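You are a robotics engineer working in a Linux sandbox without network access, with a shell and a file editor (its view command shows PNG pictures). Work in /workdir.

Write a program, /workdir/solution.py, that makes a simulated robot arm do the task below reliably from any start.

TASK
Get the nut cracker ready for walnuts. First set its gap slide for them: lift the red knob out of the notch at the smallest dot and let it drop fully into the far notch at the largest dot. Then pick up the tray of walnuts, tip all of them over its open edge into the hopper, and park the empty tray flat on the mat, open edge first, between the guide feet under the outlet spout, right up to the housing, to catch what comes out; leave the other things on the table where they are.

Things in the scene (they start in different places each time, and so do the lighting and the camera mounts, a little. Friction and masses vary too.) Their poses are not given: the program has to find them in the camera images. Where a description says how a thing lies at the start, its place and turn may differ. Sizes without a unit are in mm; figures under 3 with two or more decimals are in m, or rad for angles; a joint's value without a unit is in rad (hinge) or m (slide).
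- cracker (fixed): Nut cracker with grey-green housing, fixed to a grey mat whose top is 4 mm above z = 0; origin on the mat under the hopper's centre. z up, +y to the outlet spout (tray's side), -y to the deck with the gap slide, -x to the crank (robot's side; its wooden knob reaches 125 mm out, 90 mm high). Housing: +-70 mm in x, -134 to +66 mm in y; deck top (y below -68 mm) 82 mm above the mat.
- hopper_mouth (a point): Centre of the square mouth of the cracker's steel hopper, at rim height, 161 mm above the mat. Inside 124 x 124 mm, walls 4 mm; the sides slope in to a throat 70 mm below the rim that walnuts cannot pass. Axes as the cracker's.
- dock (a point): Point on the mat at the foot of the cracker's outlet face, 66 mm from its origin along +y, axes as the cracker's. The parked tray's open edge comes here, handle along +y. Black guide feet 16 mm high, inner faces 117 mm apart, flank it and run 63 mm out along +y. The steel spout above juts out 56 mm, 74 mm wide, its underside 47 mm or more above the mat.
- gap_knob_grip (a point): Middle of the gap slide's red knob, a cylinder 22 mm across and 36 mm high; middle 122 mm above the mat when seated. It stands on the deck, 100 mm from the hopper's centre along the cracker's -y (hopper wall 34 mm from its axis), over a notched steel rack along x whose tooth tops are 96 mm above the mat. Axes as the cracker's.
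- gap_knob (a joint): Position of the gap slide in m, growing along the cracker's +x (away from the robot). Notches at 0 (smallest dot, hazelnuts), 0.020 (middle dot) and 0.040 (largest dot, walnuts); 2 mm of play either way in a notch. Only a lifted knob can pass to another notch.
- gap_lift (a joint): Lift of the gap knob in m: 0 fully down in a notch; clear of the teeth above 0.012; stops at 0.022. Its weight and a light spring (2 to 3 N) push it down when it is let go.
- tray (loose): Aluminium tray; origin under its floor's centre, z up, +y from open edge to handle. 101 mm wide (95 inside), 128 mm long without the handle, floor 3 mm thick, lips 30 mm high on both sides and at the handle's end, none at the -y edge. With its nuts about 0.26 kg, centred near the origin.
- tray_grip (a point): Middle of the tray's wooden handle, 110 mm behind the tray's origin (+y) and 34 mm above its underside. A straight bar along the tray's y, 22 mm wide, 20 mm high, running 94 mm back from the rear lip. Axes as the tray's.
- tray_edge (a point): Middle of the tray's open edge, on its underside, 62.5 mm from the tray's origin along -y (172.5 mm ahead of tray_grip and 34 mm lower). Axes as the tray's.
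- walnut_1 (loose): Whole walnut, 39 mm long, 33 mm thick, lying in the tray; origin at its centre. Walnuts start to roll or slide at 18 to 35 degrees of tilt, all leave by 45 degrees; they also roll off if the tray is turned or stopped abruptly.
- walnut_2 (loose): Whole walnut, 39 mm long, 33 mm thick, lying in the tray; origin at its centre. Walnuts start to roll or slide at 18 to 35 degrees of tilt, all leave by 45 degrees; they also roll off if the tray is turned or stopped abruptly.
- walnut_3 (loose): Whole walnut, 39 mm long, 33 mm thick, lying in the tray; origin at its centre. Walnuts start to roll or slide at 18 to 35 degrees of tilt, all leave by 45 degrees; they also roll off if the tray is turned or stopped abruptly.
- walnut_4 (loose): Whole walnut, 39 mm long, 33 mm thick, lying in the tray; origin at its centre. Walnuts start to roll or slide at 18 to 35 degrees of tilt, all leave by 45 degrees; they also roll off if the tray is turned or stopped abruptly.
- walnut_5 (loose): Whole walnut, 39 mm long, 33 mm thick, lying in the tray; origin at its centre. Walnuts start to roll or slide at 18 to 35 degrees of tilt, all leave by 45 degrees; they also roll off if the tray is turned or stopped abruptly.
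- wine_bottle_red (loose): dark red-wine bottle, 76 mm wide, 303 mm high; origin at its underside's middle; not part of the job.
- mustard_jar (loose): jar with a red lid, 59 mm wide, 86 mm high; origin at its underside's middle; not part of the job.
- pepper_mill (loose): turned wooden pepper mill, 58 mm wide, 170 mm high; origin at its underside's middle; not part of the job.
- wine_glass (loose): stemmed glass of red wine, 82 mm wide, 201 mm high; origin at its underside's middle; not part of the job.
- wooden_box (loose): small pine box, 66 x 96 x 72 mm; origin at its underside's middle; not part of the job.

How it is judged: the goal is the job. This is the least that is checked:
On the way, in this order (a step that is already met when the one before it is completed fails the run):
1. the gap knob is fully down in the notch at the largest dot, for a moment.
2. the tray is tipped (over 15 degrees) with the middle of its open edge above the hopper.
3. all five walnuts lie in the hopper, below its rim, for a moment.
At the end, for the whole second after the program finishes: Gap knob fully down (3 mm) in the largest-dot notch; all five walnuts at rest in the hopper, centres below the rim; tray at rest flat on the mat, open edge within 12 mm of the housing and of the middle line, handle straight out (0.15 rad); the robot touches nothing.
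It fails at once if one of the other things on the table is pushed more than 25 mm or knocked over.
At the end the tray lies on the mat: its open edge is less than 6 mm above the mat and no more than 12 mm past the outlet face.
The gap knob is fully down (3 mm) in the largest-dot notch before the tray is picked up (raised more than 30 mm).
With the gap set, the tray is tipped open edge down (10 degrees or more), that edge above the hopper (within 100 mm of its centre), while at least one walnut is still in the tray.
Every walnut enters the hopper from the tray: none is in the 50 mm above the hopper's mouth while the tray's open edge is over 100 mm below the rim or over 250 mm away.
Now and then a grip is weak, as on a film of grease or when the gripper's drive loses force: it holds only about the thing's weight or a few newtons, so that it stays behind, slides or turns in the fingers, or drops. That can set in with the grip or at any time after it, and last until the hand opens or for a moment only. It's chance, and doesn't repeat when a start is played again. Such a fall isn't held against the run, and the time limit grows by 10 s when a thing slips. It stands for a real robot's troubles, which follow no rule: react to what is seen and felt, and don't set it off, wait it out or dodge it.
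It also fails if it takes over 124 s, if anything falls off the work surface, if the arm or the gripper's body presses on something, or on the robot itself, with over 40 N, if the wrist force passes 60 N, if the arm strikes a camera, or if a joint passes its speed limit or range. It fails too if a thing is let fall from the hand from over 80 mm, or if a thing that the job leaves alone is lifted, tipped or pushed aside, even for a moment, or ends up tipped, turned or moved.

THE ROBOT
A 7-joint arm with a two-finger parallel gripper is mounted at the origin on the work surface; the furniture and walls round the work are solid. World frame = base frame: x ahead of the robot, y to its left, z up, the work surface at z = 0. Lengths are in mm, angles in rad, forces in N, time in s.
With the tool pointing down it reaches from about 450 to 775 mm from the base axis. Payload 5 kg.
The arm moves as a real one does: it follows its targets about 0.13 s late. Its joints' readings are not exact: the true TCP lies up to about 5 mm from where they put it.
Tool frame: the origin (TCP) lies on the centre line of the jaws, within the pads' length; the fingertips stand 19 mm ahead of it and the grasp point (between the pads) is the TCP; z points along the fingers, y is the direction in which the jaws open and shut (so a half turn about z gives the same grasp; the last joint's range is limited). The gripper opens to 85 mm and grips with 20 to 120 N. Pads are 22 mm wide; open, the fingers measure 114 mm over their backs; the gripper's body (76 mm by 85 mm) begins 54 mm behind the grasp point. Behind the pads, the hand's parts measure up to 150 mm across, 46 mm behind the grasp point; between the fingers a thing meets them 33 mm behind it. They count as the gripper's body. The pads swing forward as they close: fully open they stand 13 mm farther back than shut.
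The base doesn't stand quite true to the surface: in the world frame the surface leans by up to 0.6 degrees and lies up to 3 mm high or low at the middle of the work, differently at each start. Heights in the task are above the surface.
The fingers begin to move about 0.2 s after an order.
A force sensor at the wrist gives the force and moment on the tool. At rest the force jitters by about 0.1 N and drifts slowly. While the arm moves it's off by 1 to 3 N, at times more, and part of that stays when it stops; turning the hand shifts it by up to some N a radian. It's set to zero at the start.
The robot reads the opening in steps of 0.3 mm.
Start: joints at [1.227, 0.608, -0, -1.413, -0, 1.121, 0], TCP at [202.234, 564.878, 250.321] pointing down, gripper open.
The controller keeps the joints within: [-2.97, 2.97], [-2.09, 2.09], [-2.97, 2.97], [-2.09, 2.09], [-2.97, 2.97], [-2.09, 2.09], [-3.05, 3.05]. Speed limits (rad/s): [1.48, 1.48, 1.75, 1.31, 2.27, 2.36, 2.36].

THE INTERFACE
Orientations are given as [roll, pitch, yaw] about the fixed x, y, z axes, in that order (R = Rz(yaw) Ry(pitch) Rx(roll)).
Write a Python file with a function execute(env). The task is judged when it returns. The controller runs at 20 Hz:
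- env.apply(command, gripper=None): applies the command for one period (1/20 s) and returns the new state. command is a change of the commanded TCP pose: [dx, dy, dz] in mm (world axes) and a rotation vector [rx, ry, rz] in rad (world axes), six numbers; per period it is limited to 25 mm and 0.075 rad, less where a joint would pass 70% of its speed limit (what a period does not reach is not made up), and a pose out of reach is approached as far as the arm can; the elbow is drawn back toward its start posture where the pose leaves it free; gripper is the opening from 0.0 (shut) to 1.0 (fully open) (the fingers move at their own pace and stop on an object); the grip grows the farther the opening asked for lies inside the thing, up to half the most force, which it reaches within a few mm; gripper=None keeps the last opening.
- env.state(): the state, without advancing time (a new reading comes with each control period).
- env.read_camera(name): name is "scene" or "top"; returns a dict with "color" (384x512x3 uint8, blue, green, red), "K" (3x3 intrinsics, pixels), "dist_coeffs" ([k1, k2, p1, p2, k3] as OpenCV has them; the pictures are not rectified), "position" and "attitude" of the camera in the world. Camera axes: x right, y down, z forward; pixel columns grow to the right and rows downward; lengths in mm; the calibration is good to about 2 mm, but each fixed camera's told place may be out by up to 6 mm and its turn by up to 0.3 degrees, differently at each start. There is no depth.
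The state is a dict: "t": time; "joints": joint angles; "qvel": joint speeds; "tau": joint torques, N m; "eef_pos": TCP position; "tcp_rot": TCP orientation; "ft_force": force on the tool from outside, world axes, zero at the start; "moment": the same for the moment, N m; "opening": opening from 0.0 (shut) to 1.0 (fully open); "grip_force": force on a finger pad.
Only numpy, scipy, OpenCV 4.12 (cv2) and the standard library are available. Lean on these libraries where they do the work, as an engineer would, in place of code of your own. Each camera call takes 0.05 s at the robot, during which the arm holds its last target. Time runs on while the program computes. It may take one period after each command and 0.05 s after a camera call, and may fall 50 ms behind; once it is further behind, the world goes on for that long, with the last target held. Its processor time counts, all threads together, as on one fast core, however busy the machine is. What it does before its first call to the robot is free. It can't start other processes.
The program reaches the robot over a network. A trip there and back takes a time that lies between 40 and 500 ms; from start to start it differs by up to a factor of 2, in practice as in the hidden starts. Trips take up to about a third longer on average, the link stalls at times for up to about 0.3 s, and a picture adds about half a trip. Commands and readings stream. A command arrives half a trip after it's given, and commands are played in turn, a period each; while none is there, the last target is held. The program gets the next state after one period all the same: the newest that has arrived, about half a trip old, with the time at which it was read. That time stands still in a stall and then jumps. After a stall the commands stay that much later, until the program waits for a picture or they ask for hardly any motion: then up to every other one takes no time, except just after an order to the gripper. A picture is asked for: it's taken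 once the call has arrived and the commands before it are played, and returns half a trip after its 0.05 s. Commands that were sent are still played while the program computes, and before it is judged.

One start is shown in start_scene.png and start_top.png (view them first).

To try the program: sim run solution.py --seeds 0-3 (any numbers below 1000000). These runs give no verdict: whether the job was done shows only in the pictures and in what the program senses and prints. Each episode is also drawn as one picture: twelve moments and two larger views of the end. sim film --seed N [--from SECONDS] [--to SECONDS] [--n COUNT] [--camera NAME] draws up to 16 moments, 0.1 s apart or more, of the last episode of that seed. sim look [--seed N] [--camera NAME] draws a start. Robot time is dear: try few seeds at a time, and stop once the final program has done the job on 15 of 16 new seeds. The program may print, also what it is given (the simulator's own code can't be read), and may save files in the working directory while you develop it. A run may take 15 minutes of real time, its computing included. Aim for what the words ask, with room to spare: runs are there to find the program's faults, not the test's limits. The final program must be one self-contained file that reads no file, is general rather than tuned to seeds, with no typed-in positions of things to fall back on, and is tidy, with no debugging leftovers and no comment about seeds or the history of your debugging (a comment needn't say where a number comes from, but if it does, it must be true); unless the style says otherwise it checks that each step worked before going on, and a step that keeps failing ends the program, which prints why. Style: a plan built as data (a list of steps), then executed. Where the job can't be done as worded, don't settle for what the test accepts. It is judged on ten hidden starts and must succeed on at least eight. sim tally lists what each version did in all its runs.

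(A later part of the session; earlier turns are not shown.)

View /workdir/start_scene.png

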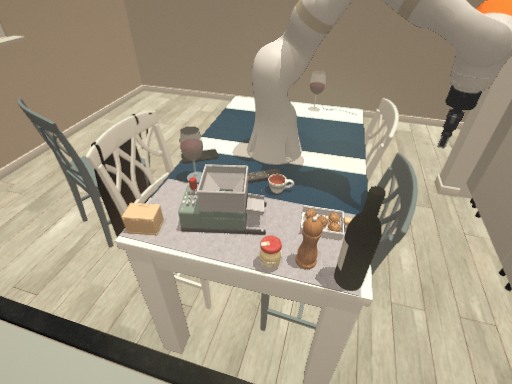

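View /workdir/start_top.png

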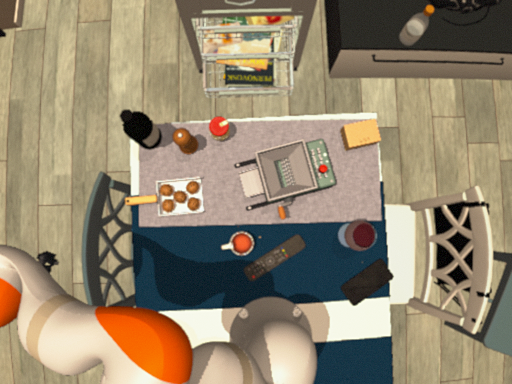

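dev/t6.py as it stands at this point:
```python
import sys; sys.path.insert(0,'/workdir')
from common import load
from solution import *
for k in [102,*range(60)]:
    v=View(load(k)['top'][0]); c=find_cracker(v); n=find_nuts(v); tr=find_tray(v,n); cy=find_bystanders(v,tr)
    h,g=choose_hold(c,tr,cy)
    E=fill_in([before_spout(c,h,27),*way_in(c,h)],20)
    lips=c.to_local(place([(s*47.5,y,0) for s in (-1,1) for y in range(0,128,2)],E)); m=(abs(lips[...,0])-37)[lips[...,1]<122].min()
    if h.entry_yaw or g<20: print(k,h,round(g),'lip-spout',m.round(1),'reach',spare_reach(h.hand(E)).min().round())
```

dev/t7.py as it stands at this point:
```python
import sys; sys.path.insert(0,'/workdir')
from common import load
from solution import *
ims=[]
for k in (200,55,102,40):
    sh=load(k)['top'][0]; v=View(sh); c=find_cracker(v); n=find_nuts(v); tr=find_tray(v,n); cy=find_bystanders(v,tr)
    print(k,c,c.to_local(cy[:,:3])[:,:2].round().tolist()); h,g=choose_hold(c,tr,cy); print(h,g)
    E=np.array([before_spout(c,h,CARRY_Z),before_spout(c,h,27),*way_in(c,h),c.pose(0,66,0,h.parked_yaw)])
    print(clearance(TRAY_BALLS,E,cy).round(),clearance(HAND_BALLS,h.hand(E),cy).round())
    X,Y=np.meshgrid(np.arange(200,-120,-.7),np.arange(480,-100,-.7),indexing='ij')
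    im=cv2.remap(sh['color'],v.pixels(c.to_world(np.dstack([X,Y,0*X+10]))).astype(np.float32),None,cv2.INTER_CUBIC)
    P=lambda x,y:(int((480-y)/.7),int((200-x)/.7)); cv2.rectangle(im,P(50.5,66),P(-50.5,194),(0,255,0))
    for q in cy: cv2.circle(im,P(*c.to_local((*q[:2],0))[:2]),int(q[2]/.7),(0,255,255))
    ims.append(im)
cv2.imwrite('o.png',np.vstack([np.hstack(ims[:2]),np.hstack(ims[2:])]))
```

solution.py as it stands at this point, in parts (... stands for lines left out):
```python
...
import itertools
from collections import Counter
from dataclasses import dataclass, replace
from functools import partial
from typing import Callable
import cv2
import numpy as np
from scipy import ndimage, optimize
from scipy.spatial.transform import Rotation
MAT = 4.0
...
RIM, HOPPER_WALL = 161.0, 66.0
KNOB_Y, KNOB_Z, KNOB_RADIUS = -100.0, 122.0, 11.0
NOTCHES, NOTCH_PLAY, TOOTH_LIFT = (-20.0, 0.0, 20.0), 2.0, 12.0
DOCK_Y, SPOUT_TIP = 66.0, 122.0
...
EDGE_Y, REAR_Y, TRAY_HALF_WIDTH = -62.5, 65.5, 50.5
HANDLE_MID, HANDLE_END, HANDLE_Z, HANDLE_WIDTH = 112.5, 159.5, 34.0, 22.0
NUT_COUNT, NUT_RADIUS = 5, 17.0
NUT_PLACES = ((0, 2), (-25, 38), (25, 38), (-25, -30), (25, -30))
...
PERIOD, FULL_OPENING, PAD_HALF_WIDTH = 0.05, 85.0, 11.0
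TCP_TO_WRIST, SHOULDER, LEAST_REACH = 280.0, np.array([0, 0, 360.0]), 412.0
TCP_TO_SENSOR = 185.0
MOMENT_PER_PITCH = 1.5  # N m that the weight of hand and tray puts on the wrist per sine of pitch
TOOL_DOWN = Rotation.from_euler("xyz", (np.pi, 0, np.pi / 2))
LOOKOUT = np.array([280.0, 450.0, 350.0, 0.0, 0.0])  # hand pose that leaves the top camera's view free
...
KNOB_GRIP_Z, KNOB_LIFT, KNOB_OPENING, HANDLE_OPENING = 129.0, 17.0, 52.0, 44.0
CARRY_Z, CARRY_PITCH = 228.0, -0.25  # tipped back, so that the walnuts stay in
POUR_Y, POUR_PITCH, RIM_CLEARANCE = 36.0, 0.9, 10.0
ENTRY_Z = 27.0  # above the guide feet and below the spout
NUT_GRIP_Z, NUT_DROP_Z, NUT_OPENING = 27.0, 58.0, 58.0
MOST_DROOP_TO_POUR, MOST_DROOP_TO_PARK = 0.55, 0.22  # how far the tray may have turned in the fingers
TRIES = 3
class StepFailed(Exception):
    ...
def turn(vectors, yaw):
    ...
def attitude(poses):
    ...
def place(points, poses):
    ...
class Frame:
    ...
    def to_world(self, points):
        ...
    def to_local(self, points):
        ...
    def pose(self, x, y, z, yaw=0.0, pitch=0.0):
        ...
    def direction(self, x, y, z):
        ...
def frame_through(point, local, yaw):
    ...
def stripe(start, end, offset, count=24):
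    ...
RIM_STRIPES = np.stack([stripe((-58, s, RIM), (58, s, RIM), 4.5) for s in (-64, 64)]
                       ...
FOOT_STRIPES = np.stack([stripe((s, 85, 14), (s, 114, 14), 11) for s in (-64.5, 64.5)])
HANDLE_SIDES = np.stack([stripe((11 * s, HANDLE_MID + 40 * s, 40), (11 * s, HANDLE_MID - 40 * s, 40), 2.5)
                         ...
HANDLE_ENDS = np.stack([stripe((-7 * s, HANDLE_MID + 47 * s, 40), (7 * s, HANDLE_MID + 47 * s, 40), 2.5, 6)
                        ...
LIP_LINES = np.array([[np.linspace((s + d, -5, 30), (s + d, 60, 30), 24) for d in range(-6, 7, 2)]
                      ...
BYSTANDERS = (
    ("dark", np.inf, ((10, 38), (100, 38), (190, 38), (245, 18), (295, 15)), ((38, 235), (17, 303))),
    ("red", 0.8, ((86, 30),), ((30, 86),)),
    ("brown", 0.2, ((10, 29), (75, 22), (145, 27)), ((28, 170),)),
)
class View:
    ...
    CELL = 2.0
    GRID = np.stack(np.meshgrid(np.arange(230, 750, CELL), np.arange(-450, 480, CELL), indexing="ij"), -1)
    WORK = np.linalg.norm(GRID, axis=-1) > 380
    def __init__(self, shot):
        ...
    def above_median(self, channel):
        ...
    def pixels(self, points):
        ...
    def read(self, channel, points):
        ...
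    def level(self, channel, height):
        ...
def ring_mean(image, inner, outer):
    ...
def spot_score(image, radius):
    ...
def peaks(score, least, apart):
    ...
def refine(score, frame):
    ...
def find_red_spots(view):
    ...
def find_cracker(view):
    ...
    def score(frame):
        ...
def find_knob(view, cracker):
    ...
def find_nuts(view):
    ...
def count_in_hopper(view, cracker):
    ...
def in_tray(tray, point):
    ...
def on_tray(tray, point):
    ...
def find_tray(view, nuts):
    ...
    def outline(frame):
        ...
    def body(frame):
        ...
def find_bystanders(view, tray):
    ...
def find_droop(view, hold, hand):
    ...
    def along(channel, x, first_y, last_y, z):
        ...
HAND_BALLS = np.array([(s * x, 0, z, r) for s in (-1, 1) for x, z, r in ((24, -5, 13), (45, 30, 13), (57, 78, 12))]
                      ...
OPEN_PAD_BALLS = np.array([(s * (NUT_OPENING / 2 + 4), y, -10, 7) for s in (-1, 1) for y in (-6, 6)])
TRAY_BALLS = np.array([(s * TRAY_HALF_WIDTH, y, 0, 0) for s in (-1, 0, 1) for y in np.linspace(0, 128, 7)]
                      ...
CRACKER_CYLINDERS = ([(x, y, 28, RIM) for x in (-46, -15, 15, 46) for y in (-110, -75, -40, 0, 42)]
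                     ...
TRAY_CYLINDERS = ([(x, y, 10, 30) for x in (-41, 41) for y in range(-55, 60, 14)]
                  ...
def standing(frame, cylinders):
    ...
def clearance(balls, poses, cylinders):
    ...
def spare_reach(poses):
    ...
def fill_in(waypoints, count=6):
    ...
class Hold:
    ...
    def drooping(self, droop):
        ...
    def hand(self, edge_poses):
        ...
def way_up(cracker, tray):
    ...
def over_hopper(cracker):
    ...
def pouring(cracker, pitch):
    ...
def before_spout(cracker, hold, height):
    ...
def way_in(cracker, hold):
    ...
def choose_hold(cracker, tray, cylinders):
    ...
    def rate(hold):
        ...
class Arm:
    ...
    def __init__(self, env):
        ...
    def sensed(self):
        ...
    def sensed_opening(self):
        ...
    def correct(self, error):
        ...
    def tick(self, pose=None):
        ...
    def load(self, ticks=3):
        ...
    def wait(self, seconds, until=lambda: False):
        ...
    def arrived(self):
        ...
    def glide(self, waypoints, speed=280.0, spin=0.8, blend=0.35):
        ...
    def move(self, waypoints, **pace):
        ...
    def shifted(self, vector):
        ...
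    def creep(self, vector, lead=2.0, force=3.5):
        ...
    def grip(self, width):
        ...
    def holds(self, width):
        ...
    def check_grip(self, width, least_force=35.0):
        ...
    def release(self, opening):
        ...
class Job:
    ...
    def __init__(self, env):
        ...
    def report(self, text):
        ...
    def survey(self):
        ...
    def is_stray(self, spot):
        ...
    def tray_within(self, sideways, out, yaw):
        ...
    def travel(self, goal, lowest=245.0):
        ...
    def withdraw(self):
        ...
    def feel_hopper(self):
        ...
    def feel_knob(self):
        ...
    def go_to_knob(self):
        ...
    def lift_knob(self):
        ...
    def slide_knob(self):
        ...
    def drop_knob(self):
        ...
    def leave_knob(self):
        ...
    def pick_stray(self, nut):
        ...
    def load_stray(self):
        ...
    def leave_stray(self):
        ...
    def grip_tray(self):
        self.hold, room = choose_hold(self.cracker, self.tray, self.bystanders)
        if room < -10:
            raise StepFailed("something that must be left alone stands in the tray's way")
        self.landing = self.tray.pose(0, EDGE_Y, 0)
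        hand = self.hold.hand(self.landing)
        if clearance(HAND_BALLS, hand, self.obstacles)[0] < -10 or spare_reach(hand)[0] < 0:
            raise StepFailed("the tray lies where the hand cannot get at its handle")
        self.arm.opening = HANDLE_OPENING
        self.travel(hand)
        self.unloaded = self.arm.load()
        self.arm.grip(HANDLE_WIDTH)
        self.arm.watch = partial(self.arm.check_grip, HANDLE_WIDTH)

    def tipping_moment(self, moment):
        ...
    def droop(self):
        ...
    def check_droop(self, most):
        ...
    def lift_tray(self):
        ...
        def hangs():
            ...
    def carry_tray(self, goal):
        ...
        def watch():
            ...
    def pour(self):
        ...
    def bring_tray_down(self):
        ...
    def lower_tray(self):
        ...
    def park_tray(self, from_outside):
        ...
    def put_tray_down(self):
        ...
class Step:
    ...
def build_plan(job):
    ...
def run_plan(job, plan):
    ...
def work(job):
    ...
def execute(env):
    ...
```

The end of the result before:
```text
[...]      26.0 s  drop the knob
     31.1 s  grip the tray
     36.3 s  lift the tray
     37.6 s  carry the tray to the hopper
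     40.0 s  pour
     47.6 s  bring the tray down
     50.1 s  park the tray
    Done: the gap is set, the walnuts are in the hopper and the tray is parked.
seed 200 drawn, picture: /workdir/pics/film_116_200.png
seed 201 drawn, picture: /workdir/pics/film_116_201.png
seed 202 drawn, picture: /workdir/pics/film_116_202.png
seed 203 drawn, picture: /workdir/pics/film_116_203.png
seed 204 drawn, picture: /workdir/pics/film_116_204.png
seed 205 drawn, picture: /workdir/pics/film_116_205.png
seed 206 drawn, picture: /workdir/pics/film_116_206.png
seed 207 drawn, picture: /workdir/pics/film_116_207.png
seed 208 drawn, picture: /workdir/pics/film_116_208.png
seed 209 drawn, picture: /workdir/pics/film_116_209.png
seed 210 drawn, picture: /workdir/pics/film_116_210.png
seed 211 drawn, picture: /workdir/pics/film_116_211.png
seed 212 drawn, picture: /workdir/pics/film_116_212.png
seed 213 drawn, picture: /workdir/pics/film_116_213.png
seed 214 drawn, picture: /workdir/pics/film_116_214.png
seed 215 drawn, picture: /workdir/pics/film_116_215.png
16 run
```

```bash
cd /workdir && sed -n 328,620p solution.py
```

```bash
cd /workdir/dev && python3 t6.py > t6_before.txt; cat t6_before.txt; python3 t7.py
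```

```text
# ---------------------------------------------------------------- keeping clear

# Balls (x, y, z, radius) that cover the hand and wrist, about the TCP, and the tray, about its edge.
HAND_BALLS = np.array([(s * x, 0, z, r) for s in (-1, 1) for x, z, r in ((24, -5, 13), (45, 30, 13), (57, 78, 12))]
                      + [(0, 0, z, r) for z, r in ((85, 44), (130, 46), (185, 58), (235, 72), (280, 88))], float)
OPEN_PAD_BALLS = np.array([(s * (NUT_OPENING / 2 + 4), y, -10, 7) for s in (-1, 1) for y in (-6, 6)])
TRAY_BALLS = np.array([(s * TRAY_HALF_WIDTH, y, 0, 0) for s in (-1, 0, 1) for y in np.linspace(0, 128, 7)]
                      + [(0, y - EDGE_Y, HANDLE_Z, 12) for y in np.linspace(80, HANDLE_END - 8, 4)])

# Cylinders (x, y, radius, top) that hold the cracker, its spout, feet and crank, and the lying tray.
CRACKER_CYLINDERS = ([(x, y, 28, RIM) for x in (-46, -15, 15, 46) for y in (-110, -75, -40, 0, 42)]
                     + [(x, y, 16, 80) for x in (-23, 0, 23) for y in (82, 108)]
                     + [(x, y, 7, 18) for x in (-64.5, 64.5) for y in range(72, 125, 10)]
                     + [(x, y, 20, 100) for x in (-85, -108) for y in (0, 35)])
TRAY_CYLINDERS = ([(x, y, 10, 30) for x in (-41, 41) for y in range(-55, 60, 14)]
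                  + [(x, y, 14, 30) for x in (-20, 0, 20) for y in (-50, 52)]
                  + [(0, y, 12, 44) for y in range(75, 151, 15)])


def standing(frame, cylinders):
    """Cylinders given in a thing's frame, in the world."""
    local = np.array(cylinders, float)
    x, y, top = frame.to_world(local[:, [0, 1, 3]]).T
    return np.column_stack([x, y, local[:, 2], top])


def clearance(balls, poses, cylinders):
    """At each pose, the least distance between a body's balls and the cylinders."""
    centres = place(balls[:, :3], poses)[:, :, None]
    out = np.linalg.norm(centres[..., :2] - cylinders[:, :2], axis=-1) - cylinders[:, 2]
    over = centres[..., 2] - cylinders[:, 3]
    distance = np.hypot(out.clip(0), over.clip(0)) + np.maximum(out, over).clip(None, 0)
    return (distance - balls[:, 3:]).min(axis=(1, 2), initial=np.inf)


def spare_reach(poses):
    """At each hand pose, how much nearer to the shoulder the wrist could still come."""
    wrists = place([(0, 0, TCP_TO_WRIST)], poses)[:, 0]
    return np.linalg.norm(wrists - SHOULDER, axis=-1) - LEAST_REACH


def fill_in(waypoints, count=6):
    return np.vstack([np.linspace(a, b, count) for a, b in zip(waypoints, waypoints[1:])])


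@dataclass(frozen=True)
class Hold:
    """How the tray is held and brought in: where on the handle, the hand's lean towards the open
    edge, and the tray's yaw to the cracker in front of the spout and when parked."""
    grip_y: float
    lean: float
    entry_yaw: float
    parked_yaw: float

    def drooping(self, droop):
        """The hold after the tray has turned edge down in the fingers."""
        return replace(self, lean=self.lean - max(0, droop))

    def hand(self, edge_poses):
        """The hand's poses for these poses of the tray's edge."""
        hands = np.array(edge_poses, float)
        hands[..., :3] += attitude(hands).apply((0, self.grip_y - EDGE_Y, HANDLE_Z))
        hands[..., 4] += self.lean
        return hands


def way_up(cracker, tray):
    """Waypoints of the tray's edge: off the mat, out from under the spout if it is there, and up."""
    way = [tray.pose(0, EDGE_Y, ENTRY_Z)]
    edge = cracker.to_local(tray.to_world([(s * TRAY_HALF_WIDTH, EDGE_Y, 0) for s in np.linspace(-1, 1, 9)]))
    depth = SPOUT_TIP + 8 - edge[abs(edge[:, 0]) < 44, 1].min(initial=np.inf)
    if depth > 0:
        way.append(way[-1] + (*cracker.direction(0, depth, 0), 0, 0))
    return way + [way[-1] + (0, 0, CARRY_Z - ENTRY_Z, 0, CARRY_PITCH)]


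def over_hopper(cracker):
    return cracker.pose(0, POUR_Y, CARRY_Z, pitch=CARRY_PITCH)


def pouring(cracker, pitch):
    """The edge sinks as far as the tray's floor allows over the rim, so that the walnuts fall little."""
    sink = (HOPPER_WALL - 4 - POUR_Y) * np.tan(min(pitch, 0.5))
    return cracker.pose(0, POUR_Y, RIM + RIM_CLEARANCE - sink, pitch=pitch)


def before_spout(cracker, hold, height):
    return cracker.pose(0, SPOUT_TIP + 10 + TRAY_HALF_WIDTH * abs(hold.entry_yaw), height, hold.entry_yaw)


def way_in(cracker, hold):
    """Waypoints of the tray's edge under the spout; the tray straightens as its lips pass the spout."""
    return [cracker.pose(0, y, ENTRY_Z, hold.parked_yaw + share * (hold.entry_yaw - hold.parked_yaw))
            for y, share in ((SPOUT_TIP - 12, 0.8), (DOCK_Y + 9, 0))]


def choose_hold(cracker, tray, cylinders):
    """The plainest hold that keeps clear of the things on the table and within the arm's reach,
    and the least clearance it leaves."""
    def rate(hold):
        edges = fill_in([tray.pose(0, EDGE_Y, 0), *way_up(cracker, tray), over_hopper(cracker),
                         before_spout(cracker, hold, CARRY_Z), before_spout(cracker, hold, ENTRY_Z),
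                         *way_in(cracker, hold), cracker.pose(0, DOCK_Y, 0, hold.parked_yaw)])
        hands = hold.hand(edges)
        gaps = np.r_[clearance(TRAY_BALLS, edges, cylinders), clearance(HAND_BALLS, hands, cylinders)]
        squeeze = np.r_[24 - gaps, 22 - spare_reach(hands)].clip(0)
        oddness = (abs(hold.grip_y - 90) + 60 * abs(hold.lean)
                   + 1500 * hold.entry_yaw ** 2 + 1500 * abs(hold.parked_yaw))
        return (squeeze ** 2).sum() + oddness, gaps.min()

    options = ((84, 90, 104), (-0.2, -0.1, 0, 0.1, 0.2, 0.3),
               (-0.5, -0.35, -0.2, -0.1, 0, 0.1, 0.2, 0.35, 0.5), (-0.04, 0, 0.04))
    choice = [90, 0, 0, 0]
    for index, values in itertools.islice(itertools.cycle(enumerate(options)), 2 * len(options)):
        choice[index] = min(values, key=lambda v: rate(Hold(*choice[:index], v, *choice[index + 1:]))[0])
    return Hold(*choice), rate(Hold(*choice))[1]


# ---------------------------------------------------------------- moving and feeling

class Arm:
    """Streams poses to the robot. Poses are in the top camera's idea of the world; `offset`,
    found by touch, leads from there to the robot's own."""

    def __init__(self, env):
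        self.env = env
        self.state = env.state()
        self.offset = np.zeros(3)
        self.pose = self.sensed()
        self.opening = FULL_OPENING
        self.watch = None  # called after each period; raises StepFailed to break off a move

    def sensed(self):
        rotation = Rotation.from_euler("xyz", self.state["tcp_rot"]) * TOOL_DOWN.inv()
        return np.r_[self.state["eef_pos"] - self.offset, rotation.as_euler("ZXY")[:2]]

    def sensed_opening(self):
        return self.state["opening"] * FULL_OPENING

    def correct(self, error):
        """Takes note that the hand is `error` farther on than it was thought to be."""
        self.offset -= error
        self.pose[:3] += error

    def tick(self, pose=None):
        pose = self.pose if pose is None else np.array(pose)
        spin = (attitude(pose) * attitude(self.pose).inv()).as_rotvec()
        self.state = self.env.apply(np.r_[pose[:3] - self.pose[:3], spin], self.opening / FULL_OPENING)
        self.pose = pose
        if self.watch:
            self.watch()

    def load(self, ticks=3):
        """Force and moment at the wrist, averaged while the arm stands still."""
        readings = []
        for _ in range(ticks):
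            self.tick()
            readings.append(np.r_[self.state["ft_force"], self.state["moment"]])
        return np.mean(readings, axis=0)

    def wait(self, seconds, until=lambda: False):
        for _ in range(round(seconds / PERIOD)):
            if until():
                return True
            self.tick()
        return until()

    def arrived(self):
        miss = self.sensed() - self.pose
        return np.linalg.norm(miss[:3]) < 1.0 and abs(miss[3:]).max() < 0.005

    def glide(self, waypoints, speed=280.0, spin=0.8, blend=0.35):
        """Runs through the waypoints with rounded corners; does not wait for the arm to follow."""
        points = np.vstack([self.pose, waypoints])
        legs = np.diff(points, axis=0)
        durations = np.maximum(np.linalg.norm(legs[:, :3], axis=1) / speed, np.linalg.norm(legs[:, 3:], axis=1) / spin)
        knots = np.r_[0, np.cumsum(durations + 1e-6)]
        window = round(blend / PERIOD) | 1
        times = np.arange(-(window // 2), knots[-1] / PERIOD + window // 2 + 1) * PERIOD
        path = np.column_stack([np.interp(times, knots, column) for column in points.T])
        for pose in ndimage.uniform_filter1d(path, window, axis=0, mode="nearest")[1:]:
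            self.tick(pose)

    def move(self, waypoints, **pace):
        """Glides through the waypoints and waits until the arm is seen to be at the last one."""
        self.glide(waypoints, **pace)
        if self.wait(3.0, self.arrived):
            return
        goal, self.pose = self.pose, self.sensed()
        if np.linalg.norm(self.state["ft_force"]) < 15:
            self.glide([goal], speed=30.0, spin=0.2)
            if self.wait(3.0, self.arrived):
                return
            self.pose = self.sensed()
        raise StepFailed("the arm did not get to where it was sent")

    def shifted(self, vector):
        return self.pose + (*vector, 0, 0)

    def creep(self, vector, lead=2.0, force=3.5):
        """Moves by `vector` or until something resists; returns whether it did. The arm is stiff and
        its readings are late, so the target is never more than `lead` ahead of the last reading."""
        length = np.linalg.norm(vector)
        direction = np.asarray(vector) / length
        rest = self.load()[:3]
        start, sent = self.pose.copy(), 0.0
        for _ in range(round((4 + 1.5 * length / lead) / PERIOD)):
            gone = (self.sensed() - start)[:3] @ direction
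            if (rest - self.state["ft_force"]) @ direction > force:
                self.tick(start + (*direction * gone, 0, 0))
                return True
            if gone > length - lead / 5:
                return False
            sent = max(sent, min(length, gone + lead, sent + lead / 3))
            self.tick(start + (*direction * sent, 0, 0))
        raise StepFailed("the arm does not follow")

    def grip(self, width):
        """Shuts the fingers on a thing of this width."""
        self.opening = 0.0
        self.wait(2.5, lambda: self.state["grip_force"] > 40 or self.sensed_opening() < 5)
        self.wait(0.15)
        self.check_grip(width)

    def holds(self, width):
        return self.opening == 0 and abs(self.sensed_opening() - width) < 0.2 * width

    def check_grip(self, width, least_force=35.0):
        if not self.holds(width):
            raise StepFailed(f"the fingers are {self.sensed_opening():.0f} mm apart, on a thing of {width:.0f} mm")
        if self.state["grip_force"] < least_force:
            raise StepFailed("the grip has lost its force")

    def release(self, opening):
        self.watch = None
        self.opening = opening
        if not self.wait(3.0, lambda: self.sensed_opening() > opening - 3):
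            raise StepFailed("the fingers do not open")


# ---------------------------------------------------------------- the job

class Job:
    """What is known of the scene, and the steps that change it."""

    def __init__(self, env):
        self.env = env
        self.arm = Arm(env)
        self.cracker = self.bystanders = self.obstacles = self.brown_at_start = None
        self.knob_x = self.tray = None
        self.loaded, self.strays, self.poured = [], [], 0
        self.calibrated = self.gap_set = self.tipped = False
        self.hold = self.unloaded = self.landing = None

    def report(self, text):
        print(f"{self.arm.state['t']:5.1f} s  {text}")

    def survey(self):
        """Looks at the table from above; the arm must be out of the way."""
        view = View(self.env.read_camera("top"))
        nuts = find_nuts(view)
        self.tray = find_tray(view, nuts)
        if self.cracker is None:
            self.cracker, self.bystanders = find_cracker(view), find_bystanders(view, self.tray)
            self.obstacles = np.vstack([self.bystanders, standing(self.cracker, CRACKER_CYLINDERS)])
            brown = ndimage.binary_dilation(view.level(view.brown, NUT_RADIUS) > 0.1, iterations=3)
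            self.brown_at_start = np.array([p for p in View.GRID[brown] if not on_tray(self.tray, p)])
        self.knob_x = find_knob(view, self.cracker)
        self.poured = count_in_hopper(view, self.cracker)
        self.loaded = [nut for nut in nuts if in_tray(self.tray, nut)]
        missing = max(0, NUT_COUNT - self.poured - len(self.loaded))
        self.strays = [nut for nut in nuts if self.is_stray(nut)][:missing]

    def is_stray(self, spot):
        x, y, _ = self.cracker.to_local((*spot, 0))
        on_cracker = abs(x) < 75 and -150 < y < DOCK_Y
        was_there = np.linalg.norm(self.brown_at_start - spot, axis=1).min() < 2 * View.CELL
        return not (on_cracker or was_there or on_tray(self.tray, spot))

    def tray_within(self, sideways, out, yaw):
        """Whether the tray lies this near to its place at the dock."""
        x, y, _ = self.cracker.to_local(self.tray.to_world((0, EDGE_Y, 0)))
        return abs(x) < sideways and abs(y - DOCK_Y) < out and abs(self.tray.yaw - self.cracker.yaw) < yaw

    def travel(self, goal, lowest=245.0):
        """Takes the hand up, round the base above everything in the way, and down to `goal`."""
        ends = [(np.hypot(*p[:2]), np.arctan2(p[1], p[0]), *p[2:]) for p in (self.arm.pose, goal)]
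        radius, bearing, z, yaw, pitch = np.linspace(*ends, 12).T
        for height in (lowest, 245.0, LOOKOUT[2]):
            arc = np.column_stack([radius * np.cos(bearing), radius * np.sin(bearing), z.clip(height), yaw, pitch])
            if clearance(HAND_BALLS, arc, self.obstacles).min() > 40:
                break
        self.arm.move([*arc, goal])
```

```text
102 Hold(grip_y=84, lean=0.3, entry_yaw=0.5, parked_yaw=0.04) 18 lip-spout 5.0 reach 88.0
0 Hold(grip_y=84, lean=0.2, entry_yaw=0.2, parked_yaw=0) 24 lip-spout 8.2 reach 93.0
15 Hold(grip_y=104, lean=0, entry_yaw=0.1, parked_yaw=0.04) 23 lip-spout 8.6 reach 135.0
16 Hold(grip_y=104, lean=-0.2, entry_yaw=0.1, parked_yaw=0.04) 20 lip-spout 8.6 reach 133.0
27 Hold(grip_y=84, lean=0.3, entry_yaw=0, parked_yaw=0) 12 lip-spout 10.5 reach 19.0
38 Hold(grip_y=84, lean=0.3, entry_yaw=0, parked_yaw=0) 18 lip-spout 10.5 reach 21.0
39 Hold(grip_y=84, lean=0.3, entry_yaw=0, parked_yaw=0) 10 lip-spout 10.5 reach 71.0
40 Hold(grip_y=90, lean=0, entry_yaw=0.5, parked_yaw=0.04) 17 lip-spout 5.0 reach 60.0
44 Hold(grip_y=104, lean=0, entry_yaw=0.2, parked_yaw=0.04) 17 lip-spout 7.7 reach 93.0
51 Hold(grip_y=84, lean=0.2, entry_yaw=0, parked_yaw=0) 14 lip-spout 10.5 reach 19.0
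55 Hold(grip_y=104, lean=-0.1, entry_yaw=0.5, parked_yaw=0.04) -15 lip-spout 5.0 reach 100.0
56 Hold(grip_y=104, lean=0, entry_yaw=-0.1, parked_yaw=-0.04) 21 lip-spout 8.6 reach 16.0
200 Frame(x=np.float64(516.5082878681688), y=np.float64(-43.332206992853386), yaw=np.float64(0.02547077225354034)) [[91.0, 383.0], [91.0, 383.0], [87.0, 305.0], [28.0, 187.0]]
Hold(grip_y=104, lean=-0.2, entry_yaw=0, parked_yaw=0) -5.748834417574194
[54. -4. -4. -5. -5.] [58. -3.  5.  5. -3.]
55 Frame(x=np.float64(536.4908389382636), y=np.float64(-56.54969144387519), yaw=np.float64(0.009246642760834978)) [[65.0, 400.0], [65.0, 400.0], [66.0, 296.0], [59.0, 184.0]]
Hold(grip_y=104, lean=-0.1, entry_yaw=0.5, parked_yaw=0.04) -14.974502789300578
[ 58. -13.   5. -15. -12.] [94. 67. 50. 15. 15.]
102 Frame(x=np.float64(519.8317294320811), y=np.float64(-65.05547308215979), yaw=np.float64(0.03607005297684045)) [[103.0, 412.0], [103.0, 412.0], [103.0, 193.0], [52.0, 285.0]]
Hold(grip_y=84, lean=0.3, entry_yaw=0.5, parked_yaw=0.04) 17.732650033210504
[65. 29. 40. 21. 21.] [102.  22.  23.  24.  19.]
40 Frame(x=np.float64(487.14322530178515), y=np.float64(-95.01764303319557), yaw=np.float64(-0.07095746134778431)) [[74.0, 435.0], [74.0, 435.0], [-29.0, 396.0], [91.0, 170.0]]
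Hold(grip_y=90, lean=0, entry_yaw=0.5, parked_yaw=0.04) 16.647380126130578
[61. 20. 29. 17. 17.] [125.  41.  86.  32.  25.]
```

View /workdir/dev/o.png

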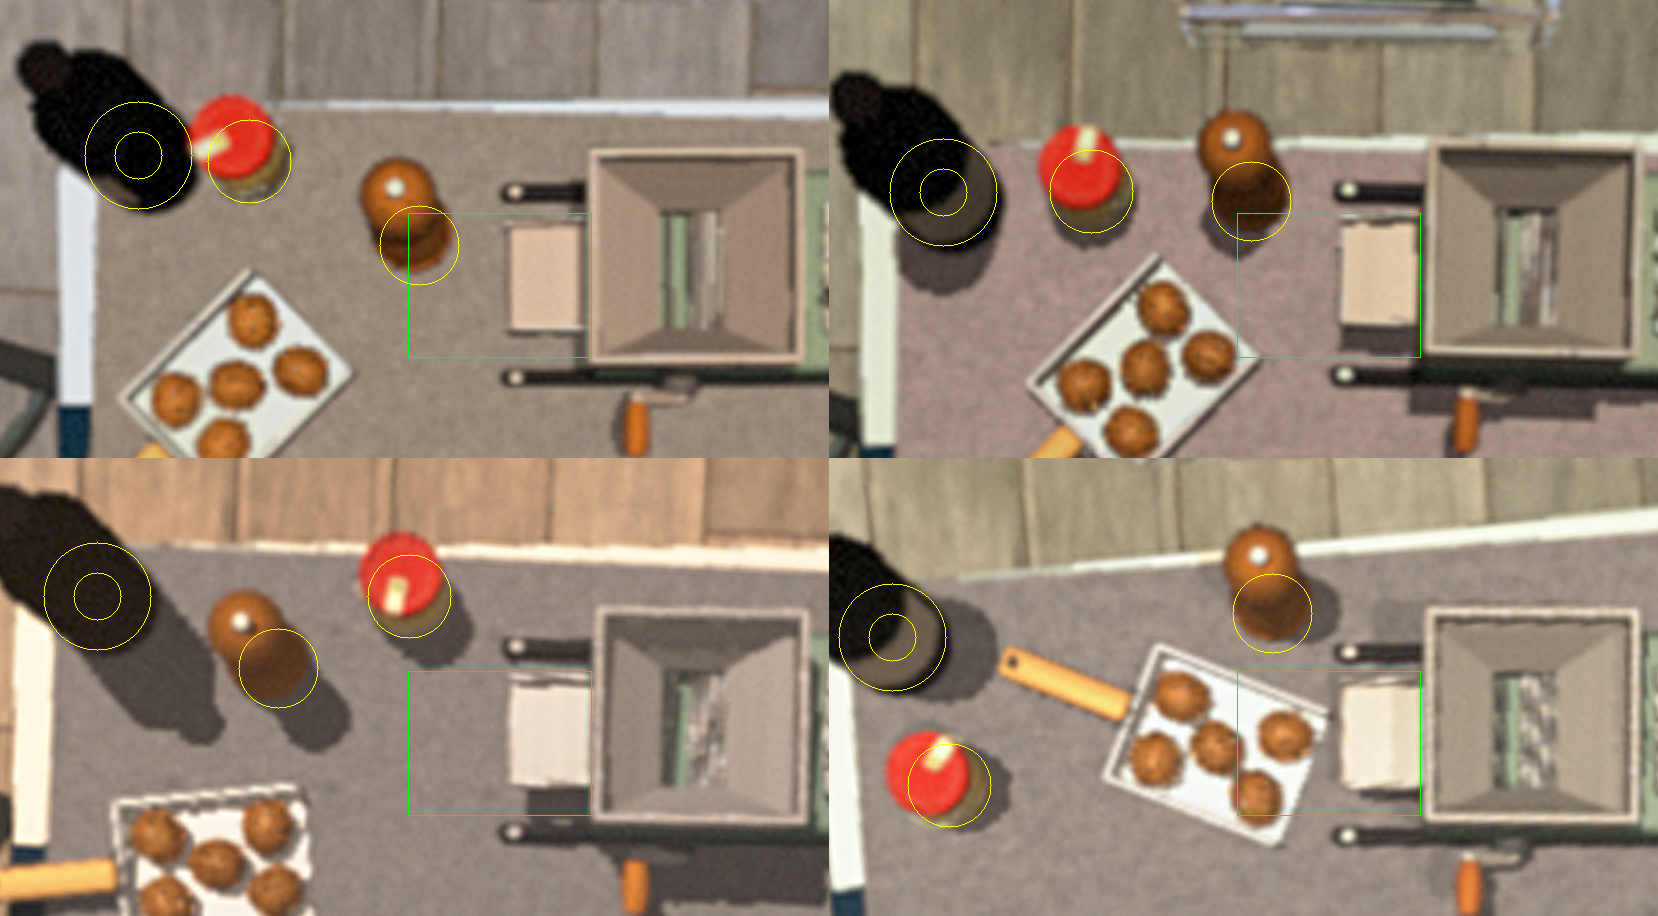

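```bash
cd /workdir && python3 - <<'E'
s=open('solution.py').read()
s=s.replace("""TRAY_BALLS = np.array([(s * TRAY_HALF_WIDTH, y, 0, 0) for s in (-1, 0, 1) for y in np.linspace(0, 128, 7)]
""","""TRAY_BALLS = np.array([(s * TRAY_HALF_WIDTH, y, 0, 0) for s in np.linspace(-1, 1, 7) for y in np.linspace(0, 128, 9)]
""")
s=s.replace("        if room < -10:\n","        if room < 0:\n")
open('solution.py','w').write(s)
E
awk 'length>120' solution.py; cd dev; time python3 t6.py > t6_after.txt; diff t6_before.txt t6_after.txt; python3 t7.py | grep Hold
```

```text
8,9c8,9
< 40 Hold(grip_y=90, lean=0, entry_yaw=0.5, parked_yaw=0.04) 17 lip-spout 5.0 reach 60.0
< 44 Hold(grip_y=104, lean=0, entry_yaw=0.2, parked_yaw=0.04) 17 lip-spout 7.7 reach 93.0
---
> 40 Hold(grip_y=90, lean=0, entry_yaw=0.5, parked_yaw=0.04) 16 lip-spout 5.0 reach 60.0
> 44 Hold(grip_y=104, lean=0, entry_yaw=0.2, parked_yaw=0.04) 16 lip-spout 7.7 reach 93.0
Hold(grip_y=104, lean=-0.2, entry_yaw=0.35, parked_yaw=0) -25.140114948190977
Hold(grip_y=104, lean=-0.1, entry_yaw=0.5, parked_yaw=0.04) -14.75894742879323
Hold(grip_y=84, lean=0.3, entry_yaw=0.5, parked_yaw=0.04) 17.732650033210504
Hold(grip_y=90, lean=0, entry_yaw=0.5, parked_yaw=0.04) 16.423193507277645

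real	0m56.910s
user	0m57.737s
sys	0m0.593s
```

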